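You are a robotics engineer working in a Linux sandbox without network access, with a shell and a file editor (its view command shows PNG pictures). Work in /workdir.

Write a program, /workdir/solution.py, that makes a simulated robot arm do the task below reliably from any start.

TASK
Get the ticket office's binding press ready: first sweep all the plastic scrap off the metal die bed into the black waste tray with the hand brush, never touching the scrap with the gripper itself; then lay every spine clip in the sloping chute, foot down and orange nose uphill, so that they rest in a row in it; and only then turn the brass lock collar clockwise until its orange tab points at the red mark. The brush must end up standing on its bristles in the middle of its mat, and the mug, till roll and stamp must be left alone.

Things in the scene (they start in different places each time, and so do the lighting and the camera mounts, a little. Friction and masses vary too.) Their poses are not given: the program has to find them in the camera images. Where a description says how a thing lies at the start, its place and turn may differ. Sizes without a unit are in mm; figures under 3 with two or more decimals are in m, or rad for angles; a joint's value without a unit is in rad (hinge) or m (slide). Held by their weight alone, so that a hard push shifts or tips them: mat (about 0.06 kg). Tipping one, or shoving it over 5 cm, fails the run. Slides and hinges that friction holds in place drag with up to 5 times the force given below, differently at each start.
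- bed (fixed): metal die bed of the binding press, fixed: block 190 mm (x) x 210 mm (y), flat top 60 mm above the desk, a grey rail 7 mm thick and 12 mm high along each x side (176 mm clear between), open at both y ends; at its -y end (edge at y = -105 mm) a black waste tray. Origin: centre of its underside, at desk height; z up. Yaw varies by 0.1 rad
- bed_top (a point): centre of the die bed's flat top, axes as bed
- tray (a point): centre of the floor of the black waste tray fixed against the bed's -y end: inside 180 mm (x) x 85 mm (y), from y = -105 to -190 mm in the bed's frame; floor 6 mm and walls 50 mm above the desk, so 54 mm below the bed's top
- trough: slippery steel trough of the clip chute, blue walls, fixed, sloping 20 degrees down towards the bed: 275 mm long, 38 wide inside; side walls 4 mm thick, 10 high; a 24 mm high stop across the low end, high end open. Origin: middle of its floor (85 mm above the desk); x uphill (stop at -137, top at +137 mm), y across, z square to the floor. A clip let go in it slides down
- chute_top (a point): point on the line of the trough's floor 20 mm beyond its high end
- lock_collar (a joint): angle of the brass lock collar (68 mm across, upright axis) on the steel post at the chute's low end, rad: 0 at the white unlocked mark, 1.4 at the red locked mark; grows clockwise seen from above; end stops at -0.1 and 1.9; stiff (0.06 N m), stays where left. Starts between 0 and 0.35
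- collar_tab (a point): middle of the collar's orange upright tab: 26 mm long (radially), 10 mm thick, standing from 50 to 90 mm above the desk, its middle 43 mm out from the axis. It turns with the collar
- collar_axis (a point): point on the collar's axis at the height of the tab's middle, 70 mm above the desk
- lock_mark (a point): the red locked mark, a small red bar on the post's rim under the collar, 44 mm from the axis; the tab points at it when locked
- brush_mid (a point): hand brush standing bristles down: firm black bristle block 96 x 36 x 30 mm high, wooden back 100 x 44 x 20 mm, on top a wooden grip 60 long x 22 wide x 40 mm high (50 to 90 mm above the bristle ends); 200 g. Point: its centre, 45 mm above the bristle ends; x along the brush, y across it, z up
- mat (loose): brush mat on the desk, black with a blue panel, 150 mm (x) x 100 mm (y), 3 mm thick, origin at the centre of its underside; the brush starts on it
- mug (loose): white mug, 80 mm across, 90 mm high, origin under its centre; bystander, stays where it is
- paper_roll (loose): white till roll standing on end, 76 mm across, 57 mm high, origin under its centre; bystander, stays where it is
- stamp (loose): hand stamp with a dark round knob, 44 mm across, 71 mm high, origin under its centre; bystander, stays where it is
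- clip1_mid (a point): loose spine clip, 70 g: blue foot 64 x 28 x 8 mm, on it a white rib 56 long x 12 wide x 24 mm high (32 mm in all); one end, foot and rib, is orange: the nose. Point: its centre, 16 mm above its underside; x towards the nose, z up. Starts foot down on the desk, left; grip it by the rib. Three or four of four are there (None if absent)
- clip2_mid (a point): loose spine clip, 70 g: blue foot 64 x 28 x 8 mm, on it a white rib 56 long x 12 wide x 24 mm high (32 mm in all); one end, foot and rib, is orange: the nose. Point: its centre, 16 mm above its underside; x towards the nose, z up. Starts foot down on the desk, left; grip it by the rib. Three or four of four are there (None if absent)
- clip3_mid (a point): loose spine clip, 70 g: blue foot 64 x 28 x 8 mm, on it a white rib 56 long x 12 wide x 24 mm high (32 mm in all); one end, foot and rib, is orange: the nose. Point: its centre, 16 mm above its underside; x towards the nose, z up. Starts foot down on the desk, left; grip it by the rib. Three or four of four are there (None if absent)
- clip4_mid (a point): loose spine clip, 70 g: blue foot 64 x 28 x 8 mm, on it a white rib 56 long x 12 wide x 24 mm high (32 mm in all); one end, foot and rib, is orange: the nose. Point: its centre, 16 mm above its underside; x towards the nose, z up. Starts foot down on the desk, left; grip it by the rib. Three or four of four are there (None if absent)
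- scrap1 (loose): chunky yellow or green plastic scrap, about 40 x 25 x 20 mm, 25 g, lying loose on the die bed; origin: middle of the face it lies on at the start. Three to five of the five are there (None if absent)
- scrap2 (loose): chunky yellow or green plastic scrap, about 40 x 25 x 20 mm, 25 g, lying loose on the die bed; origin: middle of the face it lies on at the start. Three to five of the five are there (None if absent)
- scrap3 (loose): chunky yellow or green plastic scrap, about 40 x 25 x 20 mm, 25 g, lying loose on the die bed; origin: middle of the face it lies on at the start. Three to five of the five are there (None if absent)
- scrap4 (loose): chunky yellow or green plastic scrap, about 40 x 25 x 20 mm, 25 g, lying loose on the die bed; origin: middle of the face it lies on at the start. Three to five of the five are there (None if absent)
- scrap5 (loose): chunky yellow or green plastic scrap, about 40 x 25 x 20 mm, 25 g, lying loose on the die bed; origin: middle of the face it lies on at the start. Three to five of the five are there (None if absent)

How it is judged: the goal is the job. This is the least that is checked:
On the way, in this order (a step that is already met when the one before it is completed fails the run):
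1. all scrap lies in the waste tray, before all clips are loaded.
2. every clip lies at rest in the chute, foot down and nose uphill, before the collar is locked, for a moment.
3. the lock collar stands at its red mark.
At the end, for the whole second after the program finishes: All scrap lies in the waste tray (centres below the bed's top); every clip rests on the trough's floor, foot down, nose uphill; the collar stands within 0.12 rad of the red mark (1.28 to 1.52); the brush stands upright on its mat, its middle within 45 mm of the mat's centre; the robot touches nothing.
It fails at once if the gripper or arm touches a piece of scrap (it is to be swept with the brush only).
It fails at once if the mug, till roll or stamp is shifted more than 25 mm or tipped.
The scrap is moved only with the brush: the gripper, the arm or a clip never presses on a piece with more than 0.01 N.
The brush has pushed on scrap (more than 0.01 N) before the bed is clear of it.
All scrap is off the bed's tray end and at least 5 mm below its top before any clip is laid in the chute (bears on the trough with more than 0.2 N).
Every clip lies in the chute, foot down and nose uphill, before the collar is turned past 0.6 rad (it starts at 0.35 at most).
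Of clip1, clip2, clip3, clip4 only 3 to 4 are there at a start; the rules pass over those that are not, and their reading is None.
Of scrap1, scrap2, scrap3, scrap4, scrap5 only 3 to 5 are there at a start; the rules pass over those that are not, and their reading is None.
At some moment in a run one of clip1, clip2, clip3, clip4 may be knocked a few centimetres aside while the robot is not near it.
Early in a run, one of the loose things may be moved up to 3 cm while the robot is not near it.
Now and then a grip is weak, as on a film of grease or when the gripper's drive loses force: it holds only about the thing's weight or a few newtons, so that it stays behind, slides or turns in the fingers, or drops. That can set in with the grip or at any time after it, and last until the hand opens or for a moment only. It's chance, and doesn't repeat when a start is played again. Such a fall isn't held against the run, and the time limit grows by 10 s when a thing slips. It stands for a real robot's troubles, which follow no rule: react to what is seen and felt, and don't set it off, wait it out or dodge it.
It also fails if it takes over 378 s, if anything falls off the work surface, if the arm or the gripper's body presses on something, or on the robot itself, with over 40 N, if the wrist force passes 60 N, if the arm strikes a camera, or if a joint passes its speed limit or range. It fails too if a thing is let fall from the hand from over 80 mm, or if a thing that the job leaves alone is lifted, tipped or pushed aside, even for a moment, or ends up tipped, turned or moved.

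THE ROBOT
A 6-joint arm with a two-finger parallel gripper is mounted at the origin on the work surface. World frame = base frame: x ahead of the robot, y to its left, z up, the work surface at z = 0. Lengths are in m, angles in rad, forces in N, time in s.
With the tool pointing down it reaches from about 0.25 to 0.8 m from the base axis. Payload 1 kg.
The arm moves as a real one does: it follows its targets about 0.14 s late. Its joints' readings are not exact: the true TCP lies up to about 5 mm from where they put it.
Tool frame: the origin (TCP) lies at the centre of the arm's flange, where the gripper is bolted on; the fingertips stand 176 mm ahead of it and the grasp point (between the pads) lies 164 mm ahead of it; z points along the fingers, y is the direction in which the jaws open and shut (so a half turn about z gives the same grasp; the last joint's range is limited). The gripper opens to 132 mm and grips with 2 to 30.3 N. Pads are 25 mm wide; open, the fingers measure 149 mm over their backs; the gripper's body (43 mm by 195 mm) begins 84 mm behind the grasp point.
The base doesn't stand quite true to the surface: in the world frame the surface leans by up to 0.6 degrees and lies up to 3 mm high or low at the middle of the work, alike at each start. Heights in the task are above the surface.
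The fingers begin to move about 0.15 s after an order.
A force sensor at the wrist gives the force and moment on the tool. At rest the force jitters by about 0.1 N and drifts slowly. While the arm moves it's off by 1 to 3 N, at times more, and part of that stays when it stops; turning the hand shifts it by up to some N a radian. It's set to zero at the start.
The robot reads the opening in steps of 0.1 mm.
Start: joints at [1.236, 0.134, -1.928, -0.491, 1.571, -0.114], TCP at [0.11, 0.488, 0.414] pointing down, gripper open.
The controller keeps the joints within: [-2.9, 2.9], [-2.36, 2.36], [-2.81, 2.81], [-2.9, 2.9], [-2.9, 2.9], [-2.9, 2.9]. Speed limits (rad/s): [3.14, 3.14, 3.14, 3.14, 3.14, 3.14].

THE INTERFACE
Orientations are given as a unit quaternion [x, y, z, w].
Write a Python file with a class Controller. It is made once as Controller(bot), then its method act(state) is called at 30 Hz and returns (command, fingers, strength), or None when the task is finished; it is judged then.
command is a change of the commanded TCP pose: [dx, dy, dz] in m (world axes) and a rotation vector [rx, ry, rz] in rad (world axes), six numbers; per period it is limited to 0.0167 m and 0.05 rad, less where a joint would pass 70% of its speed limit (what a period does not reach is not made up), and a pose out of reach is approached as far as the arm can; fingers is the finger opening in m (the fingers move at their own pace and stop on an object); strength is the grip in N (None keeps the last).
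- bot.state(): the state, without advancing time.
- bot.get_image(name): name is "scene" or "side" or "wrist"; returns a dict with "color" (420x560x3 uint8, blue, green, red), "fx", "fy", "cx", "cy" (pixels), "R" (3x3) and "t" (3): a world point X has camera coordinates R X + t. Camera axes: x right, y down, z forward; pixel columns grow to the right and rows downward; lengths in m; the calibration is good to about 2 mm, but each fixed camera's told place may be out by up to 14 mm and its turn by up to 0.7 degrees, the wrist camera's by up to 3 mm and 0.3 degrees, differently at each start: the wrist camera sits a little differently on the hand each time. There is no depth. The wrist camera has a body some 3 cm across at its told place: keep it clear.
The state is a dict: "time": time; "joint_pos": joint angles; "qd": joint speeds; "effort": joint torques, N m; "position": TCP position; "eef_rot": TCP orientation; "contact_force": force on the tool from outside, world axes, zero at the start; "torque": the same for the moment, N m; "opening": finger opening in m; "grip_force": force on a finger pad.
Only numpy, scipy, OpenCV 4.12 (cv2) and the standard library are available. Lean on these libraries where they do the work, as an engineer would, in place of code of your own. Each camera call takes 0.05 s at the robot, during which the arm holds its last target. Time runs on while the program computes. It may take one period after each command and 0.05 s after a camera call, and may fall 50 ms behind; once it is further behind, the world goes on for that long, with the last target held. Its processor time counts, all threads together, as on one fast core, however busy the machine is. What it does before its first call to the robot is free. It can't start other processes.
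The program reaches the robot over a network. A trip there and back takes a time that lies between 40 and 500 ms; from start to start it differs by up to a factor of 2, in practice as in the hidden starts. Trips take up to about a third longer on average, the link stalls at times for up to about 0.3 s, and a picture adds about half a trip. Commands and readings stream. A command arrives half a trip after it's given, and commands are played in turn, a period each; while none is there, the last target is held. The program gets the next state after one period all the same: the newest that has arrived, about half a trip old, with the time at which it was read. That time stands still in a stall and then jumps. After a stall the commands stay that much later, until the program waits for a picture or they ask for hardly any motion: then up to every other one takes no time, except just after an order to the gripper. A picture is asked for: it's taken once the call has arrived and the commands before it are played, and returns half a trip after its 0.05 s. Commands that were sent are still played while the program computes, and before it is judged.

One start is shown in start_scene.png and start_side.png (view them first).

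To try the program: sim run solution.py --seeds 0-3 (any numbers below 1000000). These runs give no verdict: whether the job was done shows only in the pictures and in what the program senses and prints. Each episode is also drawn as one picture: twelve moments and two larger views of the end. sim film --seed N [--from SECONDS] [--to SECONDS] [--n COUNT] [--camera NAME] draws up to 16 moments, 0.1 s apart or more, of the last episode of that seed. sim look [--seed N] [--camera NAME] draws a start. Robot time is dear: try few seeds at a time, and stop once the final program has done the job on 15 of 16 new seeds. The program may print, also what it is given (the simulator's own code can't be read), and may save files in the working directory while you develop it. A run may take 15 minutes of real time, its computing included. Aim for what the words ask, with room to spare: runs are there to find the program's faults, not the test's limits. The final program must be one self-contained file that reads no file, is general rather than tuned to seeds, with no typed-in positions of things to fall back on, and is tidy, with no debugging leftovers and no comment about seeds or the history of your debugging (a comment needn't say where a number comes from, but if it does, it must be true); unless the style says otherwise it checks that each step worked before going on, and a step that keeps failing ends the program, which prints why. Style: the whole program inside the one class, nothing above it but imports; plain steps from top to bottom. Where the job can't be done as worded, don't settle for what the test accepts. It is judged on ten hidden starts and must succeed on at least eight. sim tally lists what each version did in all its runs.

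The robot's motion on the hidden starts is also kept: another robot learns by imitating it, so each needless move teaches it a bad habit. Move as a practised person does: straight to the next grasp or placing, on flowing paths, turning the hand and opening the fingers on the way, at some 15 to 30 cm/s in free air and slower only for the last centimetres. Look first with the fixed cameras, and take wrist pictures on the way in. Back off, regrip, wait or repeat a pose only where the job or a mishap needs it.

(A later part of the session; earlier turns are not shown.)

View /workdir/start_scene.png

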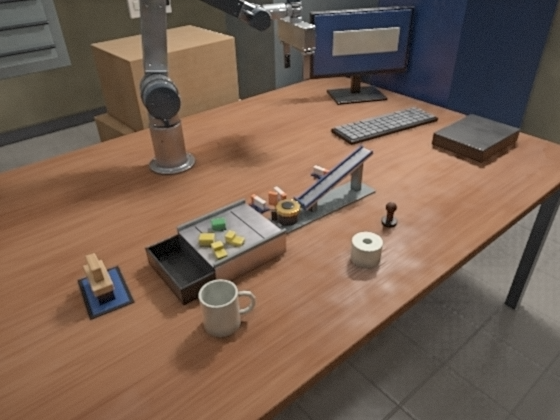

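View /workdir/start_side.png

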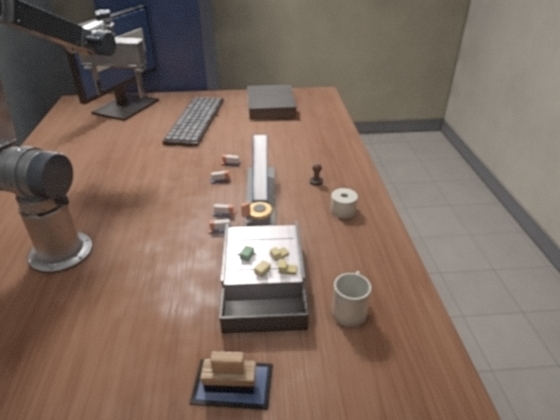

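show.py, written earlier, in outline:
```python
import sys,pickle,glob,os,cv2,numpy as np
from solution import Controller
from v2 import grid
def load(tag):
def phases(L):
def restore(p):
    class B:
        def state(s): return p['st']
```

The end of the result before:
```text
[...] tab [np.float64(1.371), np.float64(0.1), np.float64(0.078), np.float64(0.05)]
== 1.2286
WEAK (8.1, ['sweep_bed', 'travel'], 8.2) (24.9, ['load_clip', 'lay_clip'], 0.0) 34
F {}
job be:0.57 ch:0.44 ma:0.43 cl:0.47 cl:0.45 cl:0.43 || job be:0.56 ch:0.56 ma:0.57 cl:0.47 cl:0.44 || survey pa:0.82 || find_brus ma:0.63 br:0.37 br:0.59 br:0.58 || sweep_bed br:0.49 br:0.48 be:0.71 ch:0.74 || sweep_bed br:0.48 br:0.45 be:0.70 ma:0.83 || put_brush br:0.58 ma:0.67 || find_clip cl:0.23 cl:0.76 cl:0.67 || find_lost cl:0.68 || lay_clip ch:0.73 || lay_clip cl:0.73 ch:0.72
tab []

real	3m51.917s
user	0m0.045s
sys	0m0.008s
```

```bash
cd /workdir; python3 - <<'E'
from show import *
O=[]
for t,ids in[('1.2130',[9,10,11,15,16]),('1.1802',[3,6,7,8,12]),('1.1907',[9,13])]:
    P,L=load(t)
    for i in ids:
        p=P[i]; img=p['color'].copy()
        for w,n,T,sc,scr in p['fits']:
            v=dict(P=p['P'],eye=p['eye'],screens=scr)
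            for q in C.project(v,C.apply(T,C.in_sight(v,n,T)['edge']))[::2]: cv2.circle(img,tuple((q*4).round().astype(int).tolist()),3,(0,255,0),-1,cv2.LINE_AA,2)
        cv2.putText(img,'%s %d %s'%(t,i,p['who']),(5,410),0,.6,(0,255,255),2); O.append(img)
cv2.imwrite('z.png',grid(O,4))
P,L=load('1.2130'); phases([l for l in L if 25<l[0]['time']<62])
P,L=load('1.1802'); 
for l in [l for l in L if 41.4<l[0]['time']<44][::2]: print('%.2f'%l[0]['time'],l[3][20:],l[0]['contact_force'],'%.1f %.1f'%(l[0]['opening']*1000,l[0]['grip_force']),(l[0]['position']*1000),l[1][:3]*1000)
E
sim film --seed 11 --from 42.6 --to 43.95 --n 9 --camera wrist
```

View /workdir/z.png

```text
 25.02 load_chute/load_clip/lay_clip/travel/move            F [2.4 6.  1.2] open 11.9..13.2 grip 0.0..0.0 [569.1 141.6 119.9] [-91.3  20. ]
 26.29 load_chute/load_clip/lay_clip/move                   F [3.  4.9 0.9] open 7.8..0.5 grip 0.0..0.0 [569.1 141.8 119.6] [-91.3  20. ]
 27.15 load_chute/load_clip/retrieve/find_lost/move         F [2.8 5.6 0.6] open 0.5..0.5 grip 0.0..0.0 [568.8 128.1 157.2] [-91.3  20. ]
 27.80 load_chute/load_clip/retrieve/find_lost/travel/move  F [3.3 5.7 0.2] open 0.5..100.1 grip 0.0..0.0 [538.5 141.3 200. ] [0. 0.]
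 29.48 load_chute/load_clip/retrieve/find_lost/wait         F [-0.7  4.6 -1. ] open 100.1..100.1 grip 0.0..0.0 [538.5 141.3 200. ] [0. 0.]
 29.76 load_chute/load_clip/pick/travel/move                F [2.5 6.5 0.3] open 100.1..40.0 grip 0.0..0.0 [495.1 137.1  26. ] [-74.3   0. ]
 36.38 load_chute/load_clip/pick/grip                       F [ 1.8  6.  -0.4] open 40.0..15.7 grip 0.0..0.1 [495.1 137.1  26. ] [-74.3   0. ]
 37.02 load_chute/load_clip/lay_clip/travel/move            F [ 1.8  7.4 -0.2] open 12.0..0.5 grip 0.0..0.0 [568.6 143.  120.2] [-91.2  19.7]
 37.92 load_chute/load_clip/retrieve/find_lost/move         F [3.8 6.9 1.9] open 0.5..0.5 grip 0.0..0.0 [568.3 129.6 157.9] [-91.2  19.7]
 38.54 load_chute/load_clip/retrieve/find_lost/travel/move  F [ 4.4  5.6 -0.4] open 0.5..100.1 grip 0.0..0.0 [496.4 143.6 200. ] [0. 0.]
 40.20 load_chute/load_clip/retrieve/find_lost/wait         F [-0.9  5.  -0.8] open 100.1..100.1 grip 0.0..0.0 [496.4 143.6 200. ] [0. 0.]
 40.48 load_chute/load_clip/pick/travel/move                F [2.3 6.4 1.4] open 100.1..40.0 grip 0.0..0.0 [492.3 138.1  26. ] [-78.2   0. ]
 46.61 load_chute/load_clip/pick/grip                       F [ 2.8  6.8 -0.1] open 40.0..34.7 grip 0.0..0.0 [492.3 138.1  26. ] [-78.2   0. ]
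 47.33 load_chute/load_clip/lay_clip/travel/move            F [ 2.6  6.7 -1.4] open 12.0..0.5 grip 0.0..0.0 [569.  143.1 120.2] [-91.4  19.8]
 48.22 load_chute/load_clip/retrieve/find_lost/move         F [3.8 5.6 2.4] open 0.5..0.5 grip 0.0..0.0 [568.6 129.5 157.8] [-91.4  19.8]
 48.86 load_chute/load_clip/retrieve/find_lost/travel/move  F [3.5 5.8 1. ] open 0.5..100.1 grip 0.0..0.0 [485.8 140.2 200. ] [0. 0.]
 50.52 load_chute/load_clip/retrieve/find_lost/wait         F [-0.5  5.5 -0.1] open 100.1..100.1 grip 0.0..0.0 [485.8 140.2 200. ] [0. 0.]
 50.83 load_chute/load_clip/pick/travel/move                F [2.5 6.2 2.1] open 100.1..40.0 grip 0.0..0.0 [490.9 137.8  26. ] [-81.2   0. ]
 57.98 load_chute/load_clip/pick/grip                       F [ 2.5  6.2 -0.5] open 40.0..15.7 grip 0.0..0.0 [490.9 137.8  26. ] [-81.2   0. ]
 58.67 load_chute/load_clip/lay_clip/travel/move            F [3.6 6.3 3. ] open 12.0..12.0 grip 12.0..12.0 [569.6 143.1 119.9] [-91.5  20. ]
 59.58 load_chute/load_clip/lay_clip/move                   F [3.1 5.8 0.4] open 12.0..12.0 grip 12.0..12.0 [570.1 157.9  79.5] [-91.4  20. ]
 60.83 load_chute/load_clip/lay_clip/release/wait           F [3.9 5.2 1. ] open 12.0..12.0 grip 12.0..12.0 [570.1 157.9  79.5] [-91.4  20. ]
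 61.22 load_chute/load_clip/lay_clip/move                   F [3.  5.5 0.4] open 12.0..22.0 grip 0.0..0.0 [569.7 140.8 126.5] [-91.4  20. ]
 61.92 load_chute/find_clip/travel/move                     F [2.3 4.7 0.2] open 22.0..22.0 grip 0.0..0.0 [569.6 140.9 126.5] [-91.4  20. ]
41.42 /lay_clip/travel/move [-1.2  1.  -0.7] 11.9 12.0 [462.9 340.3 252.8] [527.4 294.8 156.1]
41.48 /lay_clip/travel/move [-0.6 -1.1 -1. ] 11.9 12.0 [469.5 330.1 265.2] [536.6 286.7 155.7]
41.54 /lay_clip/travel/move [ 0.   0.1 -0.2] 11.9 12.0 [475.5 320.3 276.1] [545.8 278.6 154.4]
41.61 /lay_clip/travel/move [-0.6 -1.5 -0.6] 11.9 12.0 [482.5 308.5 287.1] [555.  270.4 152.3]
41.68 /lay_clip/travel/move [-0.6 -0.3 -0.8] 11.9 12.0 [491.5 295.2 298.2] [564.2 262.4 149.4]
41.69 /lay_clip/travel/move [ 0.2 -1.5 -1.2] 11.9 12.0 [492.6 293.7 299.3] [572.3 255.3 145.2]
41.80 /lay_clip/travel/move [ 0.3 -0.3 -0.7] 11.9 12.0 [508.  274.  308.3] [578.1 250.9 139.2]
41.88 /lay_clip/travel/move [-1.1 -0.6  0.1] 11.9 12.0 [519.2 259.9 311.3] [580.9 249.9 131.6]
41.91 /lay_clip/travel/move [-0.3 -0.3  0. ] 11.9 12.0 [524.5 253.7 311.7] [581.5 251.6 123.8]
41.98 /lay_clip/travel/move [ 0.6 -0.7 -1.3] 11.9 12.0 [534.6 242.3 310.9] [581.3 253.9 117.1]
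42.07 /lay_clip/travel/move [-0.6 -0.2 -1.2] 11.9 12.0 [547.6 228.7 307.4] [581.2 255.8 112. ]
42.15 /lay_clip/travel/move [-1.1  0.4  0.3] 14.4 0.0 [561.5 215.7 302.8] [581.  257.2 108. ]
42.21 /lay_clip/travel/move [-0.1 -0.4 -0.3] 15.6 0.0 [570.9 207.5 298.8] [580.9 258.4 104.8]
42.27 /lay_clip/travel/move [ 0.7 -1.   0.7] 15.8 0.0 [579.2 200.9 292.9] [580.9 259.2 102.6]
42.33 /lay_clip/travel/move [ 0.1 -0.7 -0.4] 13.2 0.0 [583.5 198.1 286.4] [580.8 259.5 101.6]
42.40 /lay_clip/travel/move [ 0.   0.5 -0.8] 3.8 0.0 [585.6 197.8 277.9] [580.8 259.6 101.4]
42.47 /lay_clip/travel/move [ 0.6  0.3 -0.7] 0.9 0.0 [586.5 198.1 270.4] [580.8 259.6 101.4]
42.51 /retrieve/find_lost/move [ 0.5 -0.1 -0.8] 0.5 0.0 [586.8 198.2 266.3] [580.8 259.6 101.4]
42.54 /retrieve/find_lost/move [ 0.2  0.4 -0.8] 0.5 0.1 [587.  198.6 263.5] [580.9 259.3 102.3]
42.61 /retrieve/find_lost/move [-1.7 -7.6 10.5] 0.5 2.8 [588.2 199.  263.6] [581.  258.2 105.2]
42.72 /retrieve/find_lost/move [-19.1 -21.1  40.4] 0.4 22.4 [589.7 199.7 264. ] [581.1 256.1 111. ]
42.78 /retrieve/find_lost/move [-20.1 -24.1  42.1] 0.4 23.4 [590.3 199.8 264.4] [581.4 253.2 119. ]
42.87 /retrieve/find_lost/move [-12.1 -16.1  36.8] 0.4 20.9 [590.5 200.  264.4] [581.6 250.3 127.2]
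42.94 /retrieve/find_lost/move [-14.2 -18.   36.8] 0.4 20.3 [590.6 200.1 264.2] [581.8 247.9 133.7]
43.02 /retrieve/find_lost/move [-13.6 -17.8  37.1] 0.4 20.3 [590.7 200.1 264.2] [581.9 246.5 137.4]
43.08 /retrieve/find_lost/move [-4.4 -7.2 17.4] 0.5 9.8 [590.3 200.2 263.9] [582.  246.  138.8]
43.11 /retrieve/find_lost/move [-2.7 -3.3  8.5] 0.5 5.2 [590.  200.2 263.7] [582. 246. 139.]
43.17 /retrieve/find_lost/travel/move [ 0.3 -0.3 -1.7] 0.5 0.0 [589.2 200.1 264.2] [581.9 246.  139.1]
43.27 /retrieve/find_lost/travel/move [ 0.1  0.6 -0.5] 0.5 0.0 [588.1 198.5 272.6] [581.6 246.1 139.7]
43.33 /retrieve/find_lost/travel/move [ 0.2  1.  -0. ] 0.5 0.0 [587.9 196.6 279.2] [580.9 246.2 141.2]
43.40 /retrieve/find_lost/travel/move [-0.2  0.1  0.2] 0.5 0.0 [587.8 194.5 284.9] [579.7 246.5 143.6]
43.42 /retrieve/find_lost/travel/move [-0.1  0.2  0.6] 0.5 0.0 [587.8 194.1 285.9] [578.2 246.8 146.5]
43.48 /retrieve/find_lost/travel/move [-0.2  0.  -0.3] 0.5 0.0 [587.8 192.9 288.3] [576.7 247.2 149.5]
43.60 /retrieve/find_lost/travel/move [-0.   0.5 -0.3] 1.5 0.0 [587.8 192.1 289.2] [575.2 247.5 152.5]
43.68 /retrieve/find_lost/travel/move [ 0.   0.1 -0.2] 15.4 0.0 [586.5 191.7 289.8] [573.7 247.9 155.5]
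43.73 /retrieve/find_lost/travel/move [-0.1  0.4  0. ] 26.7 0.0 [585.  191.3 291. ] [572.2 248.2 158.5]
43.80 /retrieve/find_lost/travel/move [-0.4 -0.2 -1. ] 42.5 0.0 [581.7 191.9 293.5] [570.7 248.6 161.5]
43.83 /retrieve/find_lost/travel/move [-0.2 -0.1 -0.3] 50.6 0.0 [579.5 193.  295. ] [569.2 248.9 164.5]
43.90 /retrieve/find_lost/travel/move [-0.3  0.8 -0.4] 66.7 0.0 [574.8 195.9 298.3] [567.7 249.3 167.5]
picture: /workdir/pics/part_2_11.png
```

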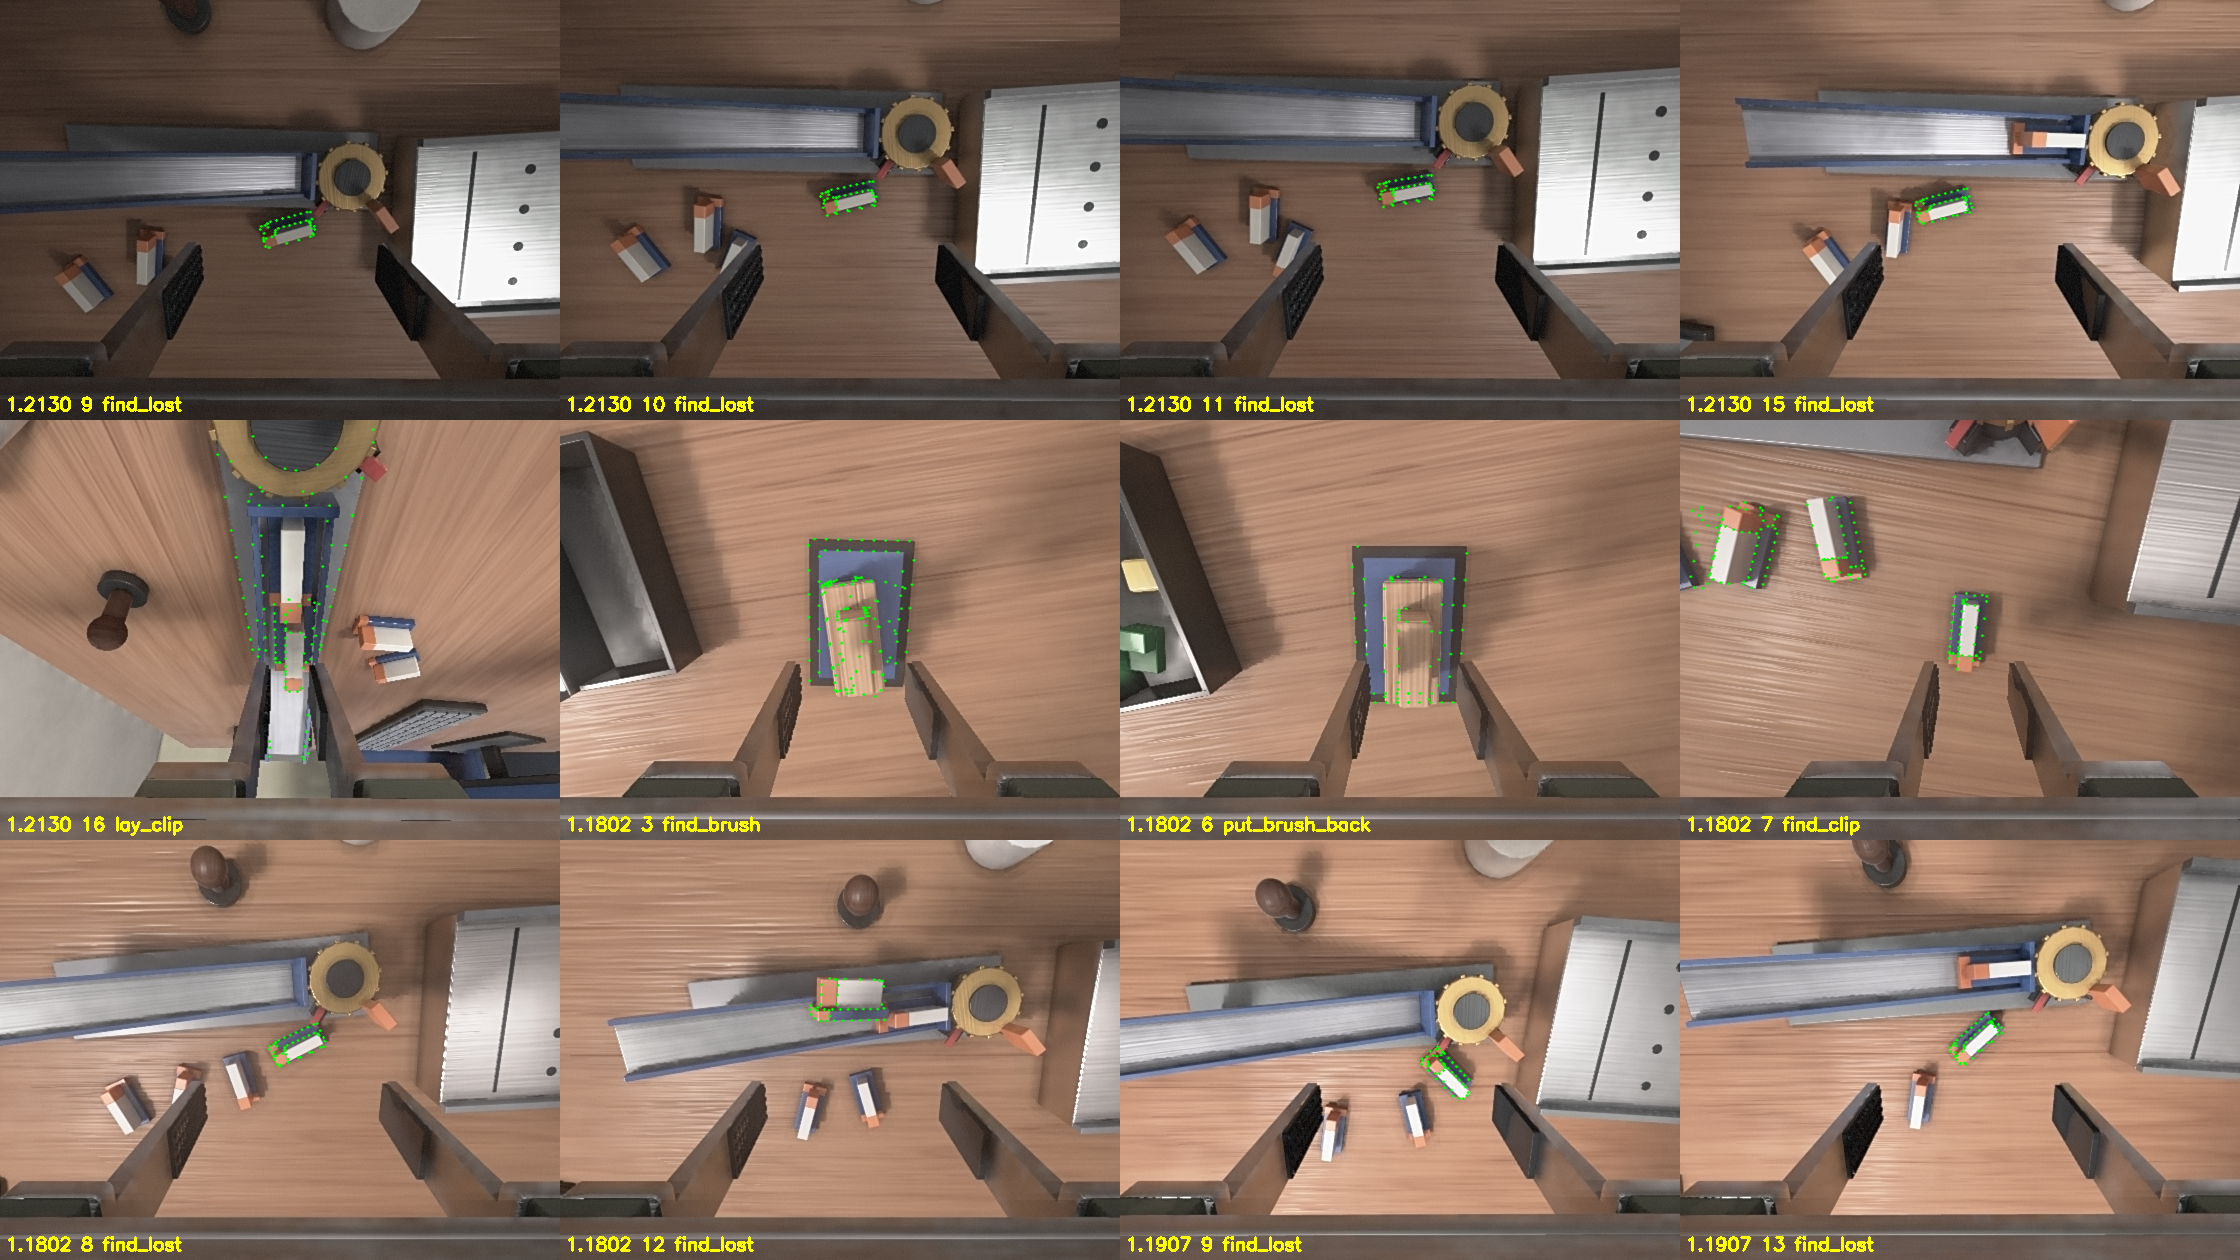

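```bash
cd /workdir; python3 - <<'E'
from show import *
P,L=load('1.2130')
for l in [l for l in L if 36.9<l[0]['time']<38 or 47.2<l[0]['time']<48.3][::2]: print('%.2f'%l[0]['time'],l[3][20:],l[0]['contact_force'],'%.1f %.1f'%(l[0]['opening']*1000,l[0]['grip_force']),(l[0]['position']*1000))
for t in['1.2130','1.1907']:
  P,L=load(t); K=[l for l in L if 'lock' in l[3]]; i=[j for j,l in enumerate(K) if 'release' in l[3]][0]; print()
  for l in K[i-20:i+24:3]: print('%.2f'%l[0]['time'],l[3],l[0]['contact_force'],'%.1f %.1f'%(l[0]['opening']*1000,l[0]['grip_force']),(l[0]['position']*1000),l[1][:3]*1000)
for t in['1.1907','1.2286']:
  P,L=load(t); print([(round(l[0]['time'],2),round(l[0]['grip_force'],1),round(l[0]['opening']*1000,1)) for l in L if l[4]=='brush'][:12])
E
```

```text
36.91 /pick/grip [2.  5.7 0.3] 30.2 0.0 [495.4 138.1 187.1]
36.98 /pick/grip [2.3 5.7 0.3] 15.7 0.1 [495.4 138.1 187.1]
37.05 /lay_clip/travel/move [2.3 5.4 2.3] 12.0 12.0 [495.3 138.1 187. ]
37.10 /lay_clip/travel/move [1.8 5.4 3.1] 12.0 12.0 [495.4 138.1 187. ]
37.17 /lay_clip/travel/move [2.3 5.5 0.8] 12.0 9.0 [495.3 138.1 186.9]
37.24 /lay_clip/travel/move [2.4 5.3 0.5] 12.0 4.4 [495.3 138.1 186.6]
37.31 /lay_clip/travel/move [2.6 5.4 0.7] 12.0 4.3 [495.3 138.1 186.5]
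37.35 /lay_clip/travel/move [2.2 5.6 0.4] 12.0 4.3 [495.3 138.1 186.4]
37.42 /lay_clip/travel/move [2.4 5.4 0.4] 12.0 4.3 [495.3 138.1 186.4]
37.49 /lay_clip/travel/move [ 2.1  5.6 -1.1] 12.0 4.3 [495.3 138.1 186.4]
37.58 /lay_clip/travel/move [ 0.9  6.3 -0.7] 12.0 4.3 [496.  138.4 192.5]
37.63 /lay_clip/travel/move [ 1.   6.2 -2.2] 11.9 4.3 [497.7 138.3 199.8]
37.65 /lay_clip/travel/move [ 0.5  6.  -1.2] 11.9 4.2 [498.6 138.  202.8]
37.72 /lay_clip/travel/move [ 3.3  6.4 -1.3] 3.2 0.0 [503.9 135.9 216.9]
37.83 /lay_clip/travel/move [2.9 5.  0.2] 0.5 0.0 [517.9 128.5 243.9]
37.92 /retrieve/find_lost/move [1.9 5.8 0.8] 0.5 0.0 [530.7 120.6 259.3]
37.96 /retrieve/find_lost/move [ 2.4  5.9 -0.1] 0.5 0.0 [537.5 116.  264.7]
47.33 /lay_clip/travel/move [2.3 5.8 2.4] 12.0 12.0 [492.5 138.9 186.9]
47.40 /lay_clip/travel/move [2.6 6.  0.6] 12.0 7.1 [492.5 138.9 186.7]
47.47 /lay_clip/travel/move [2.7 5.8 0.5] 12.0 4.3 [492.5 138.9 186.5]
47.50 /lay_clip/travel/move [2.1 5.7 0.3] 12.0 4.2 [492.5 138.9 186.5]
47.57 /lay_clip/travel/move [ 2.2  5.8 -0.2] 12.0 4.1 [492.7 139.  186.5]
47.65 /lay_clip/travel/move [2.6 5.7 0. ] 12.0 4.1 [492.8 139.  186.5]
47.73 /lay_clip/travel/move [ 2.1  5.6 -0.4] 12.0 4.1 [492.8 139.  186.5]
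47.80 /lay_clip/travel/move [2.7 5.8 0.7] 12.0 4.1 [492.9 139.  186.6]
47.88 /lay_clip/travel/move [ 2.5  6.2 -1.2] 12.0 4.1 [492.9 138.7 187.2]
47.92 /lay_clip/travel/move [ 2.3  6.3 -1.6] 12.0 4.1 [493.5 138.1 191. ]
47.99 /lay_clip/travel/move [ 1.7  5.5 -1.6] 11.9 4.1 [496.3 136.7 200.9]
48.05 /lay_clip/travel/move [ 1.8  5.6 -0.9] 4.9 0.0 [500.9 134.4 212.8]
48.12 /lay_clip/travel/move [1.3 4.3 0.4] 1.2 0.0 [507.4 131.  227.3]
48.18 /lay_clip/travel/move [2.7 4.7 0.7] 0.5 0.0 [515.1 126.5 240.9]
48.26 /retrieve/find_lost/move [2.2 4.9 1.9] 0.5 0.0 [525.9 119.8 254.8]

110.76 lock_collar/move [-1.  -2.7  4.1] 18.1 2.5 [525.9  63.7 244.4] [525.1  88.8  86. ]
110.86 lock_collar/move [-2.3 -1.7  3.6] 18.1 2.6 [525.1  68.1 244.1] [526.6  93.   86. ]
110.96 lock_collar/move [-3.5 -3.8  3.5] 18.1 2.7 [524.4  72.6 244. ] [528.6  97.1  86. ]
111.05 lock_collar/move [-0.3 -1.7  1.2] 18.1 2.2 [523.9  76.7 244.1] [531.  100.9  86. ]
111.14 lock_collar/move [ 1.6 -1.6 -3.1] 18.1 2.0 [523.8  80.9 244.3] [533.3 104.1  86. ]
111.21 lock_collar/move [ 0.6 -0.5 -3.1] 18.1 2.1 [524.2  83.7 244.5] [534.7 105.8  86. ]
111.35 lock_collar/move [-6.   0.8  4. ] 18.1 2.8 [525.8  89.8 244.2] [535.  106.1  86. ]
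111.47 lock_collar/release/wait [-6.5  0.6  2.2] 18.1 2.8 [527.9  94.7 244. ] [535.  106.1  86. ]
111.56 lock_collar/release/wait [-6.   2.2  2.7] 18.1 2.8 [529.9  98.3 243.8] [535.  106.1  86. ]
111.66 lock_collar/release/wait [-6.6  2.9  2.2] 18.1 2.7 [531.9 101.3 243.6] [535.  106.1  86. ]
111.73 lock_collar/release/wait [-6.9  3.7  3. ] 18.1 2.7 [532.9 102.8 243.6] [535.  106.1  86. ]
111.82 lock_collar/move [-6.8  3.2  2.7] 18.1 2.6 [533.3 103.6 243.6] [535.  106.1  86.9]
111.91 lock_collar/move [-6.5  3.7  2.4] 18.1 2.6 [533.5 103.8 243.6] [535.  106.1  92.8]
112.07 lock_collar/move [0.9 4.4 0.7] 23.6 0.0 [535.  104.5 245.3] [535.  106.1 104.7]
112.17 lock_collar/move [ 0.4  0.2 -2. ] 24.0 1.7 [535.3 105.1 245.6] [535.  106.1 117.2]

86.41 lock_collar/move [ 1.5 -5.   5.8] 18.1 3.0 [565.8  47.4 245.7] [560.   80.4  86. ]
86.51 lock_collar/move [ 0.7 -5.6  5.8] 18.1 3.1 [564.   51.3 245.4] [561.1  84.8  86. ]
86.61 lock_collar/move [-0.3 -6.5  6.1] 18.1 3.1 [562.5  55.5 245. ] [562.7  89.   86. ]
86.68 lock_collar/move [-0.7 -6.6  4.8] 18.1 3.1 [561.7  58.8 244.7] [564.7  92.9  86. ]
86.78 lock_collar/move [-1.8 -6.8  5.3] 18.1 3.2 [561.   63.2 244.4] [566.7  96.3  86. ]
86.89 lock_collar/move [-3.4 -6.8  3.7] 18.1 3.3 [560.4  68.  244.3] [567.9  97.9  86. ]
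86.99 lock_collar/move [ 1.6 -6.3  1.4] 18.1 2.7 [559.8  72.6 244.4] [568.1  98.2  86. ]
87.10 lock_collar/release/wait [ 3.8 -5.7 -2.9] 18.1 2.5 [560.1  77.5 244.6] [568.1  98.2  86. ]
87.18 lock_collar/release/wait [-0.5 -5.9  0.8] 18.1 2.9 [560.9  81.1 244.5] [568.1  98.2  86. ]
87.28 lock_collar/release/wait [-5.  -4.4  5.1] 18.1 3.4 [562.2  85.4 244.3] [568.1  98.2  86. ]
87.41 lock_collar/release/wait [-5.5 -3.2  4.1] 18.1 3.3 [564.4  90.5 244.1] [568.1  98.2  86. ]
87.51 lock_collar/move [-5.9 -2.9  4.6] 18.1 3.3 [565.9  93.4 244. ] [568.1  98.2  86.9]
87.58 lock_collar/move [-5.6 -2.5  4. ] 18.1 3.2 [566.5  94.6 243.9] [568.1  98.2  92.8]
87.68 lock_collar/move [-5.7 -2.4  3.7] 18.1 3.1 [566.8  95.1 244. ] [568.1  98.2 104.7]
87.72 lock_collar/move [-5.3 -2.7  3.8] 18.1 3.1 [566.8  95.2 243.9] [568.1  98.2 117.2]
[(9.13, 9.5, 22.2), (9.17, 11.9, 22.0), (9.2, 11.9, 22.0), (9.23, 11.9, 22.0), (9.27, 11.9, 22.0), (9.29, 11.9, 22.0), (9.32, 11.9, 22.0), (9.36, 11.9, 22.0), (9.39, 11.9, 22.0), (9.43, 11.9, 22.0), (9.46, 11.9, 22.0), (9.51, 11.9, 22.0)]
[(7.92, 11.9, 22.0), (7.94, 11.9, 22.0), (7.97, 11.9, 22.0), (8.01, 11.9, 22.0), (8.04, 11.9, 22.0), (8.07, 11.9, 22.0), (8.11, 8.2, 22.0), (8.14, 7.0, 22.0), (8.18, 6.8, 22.0), (8.21, 6.7, 22.0), (8.23, 6.7, 22.0), (8.24, 6.7, 22.0)]
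```

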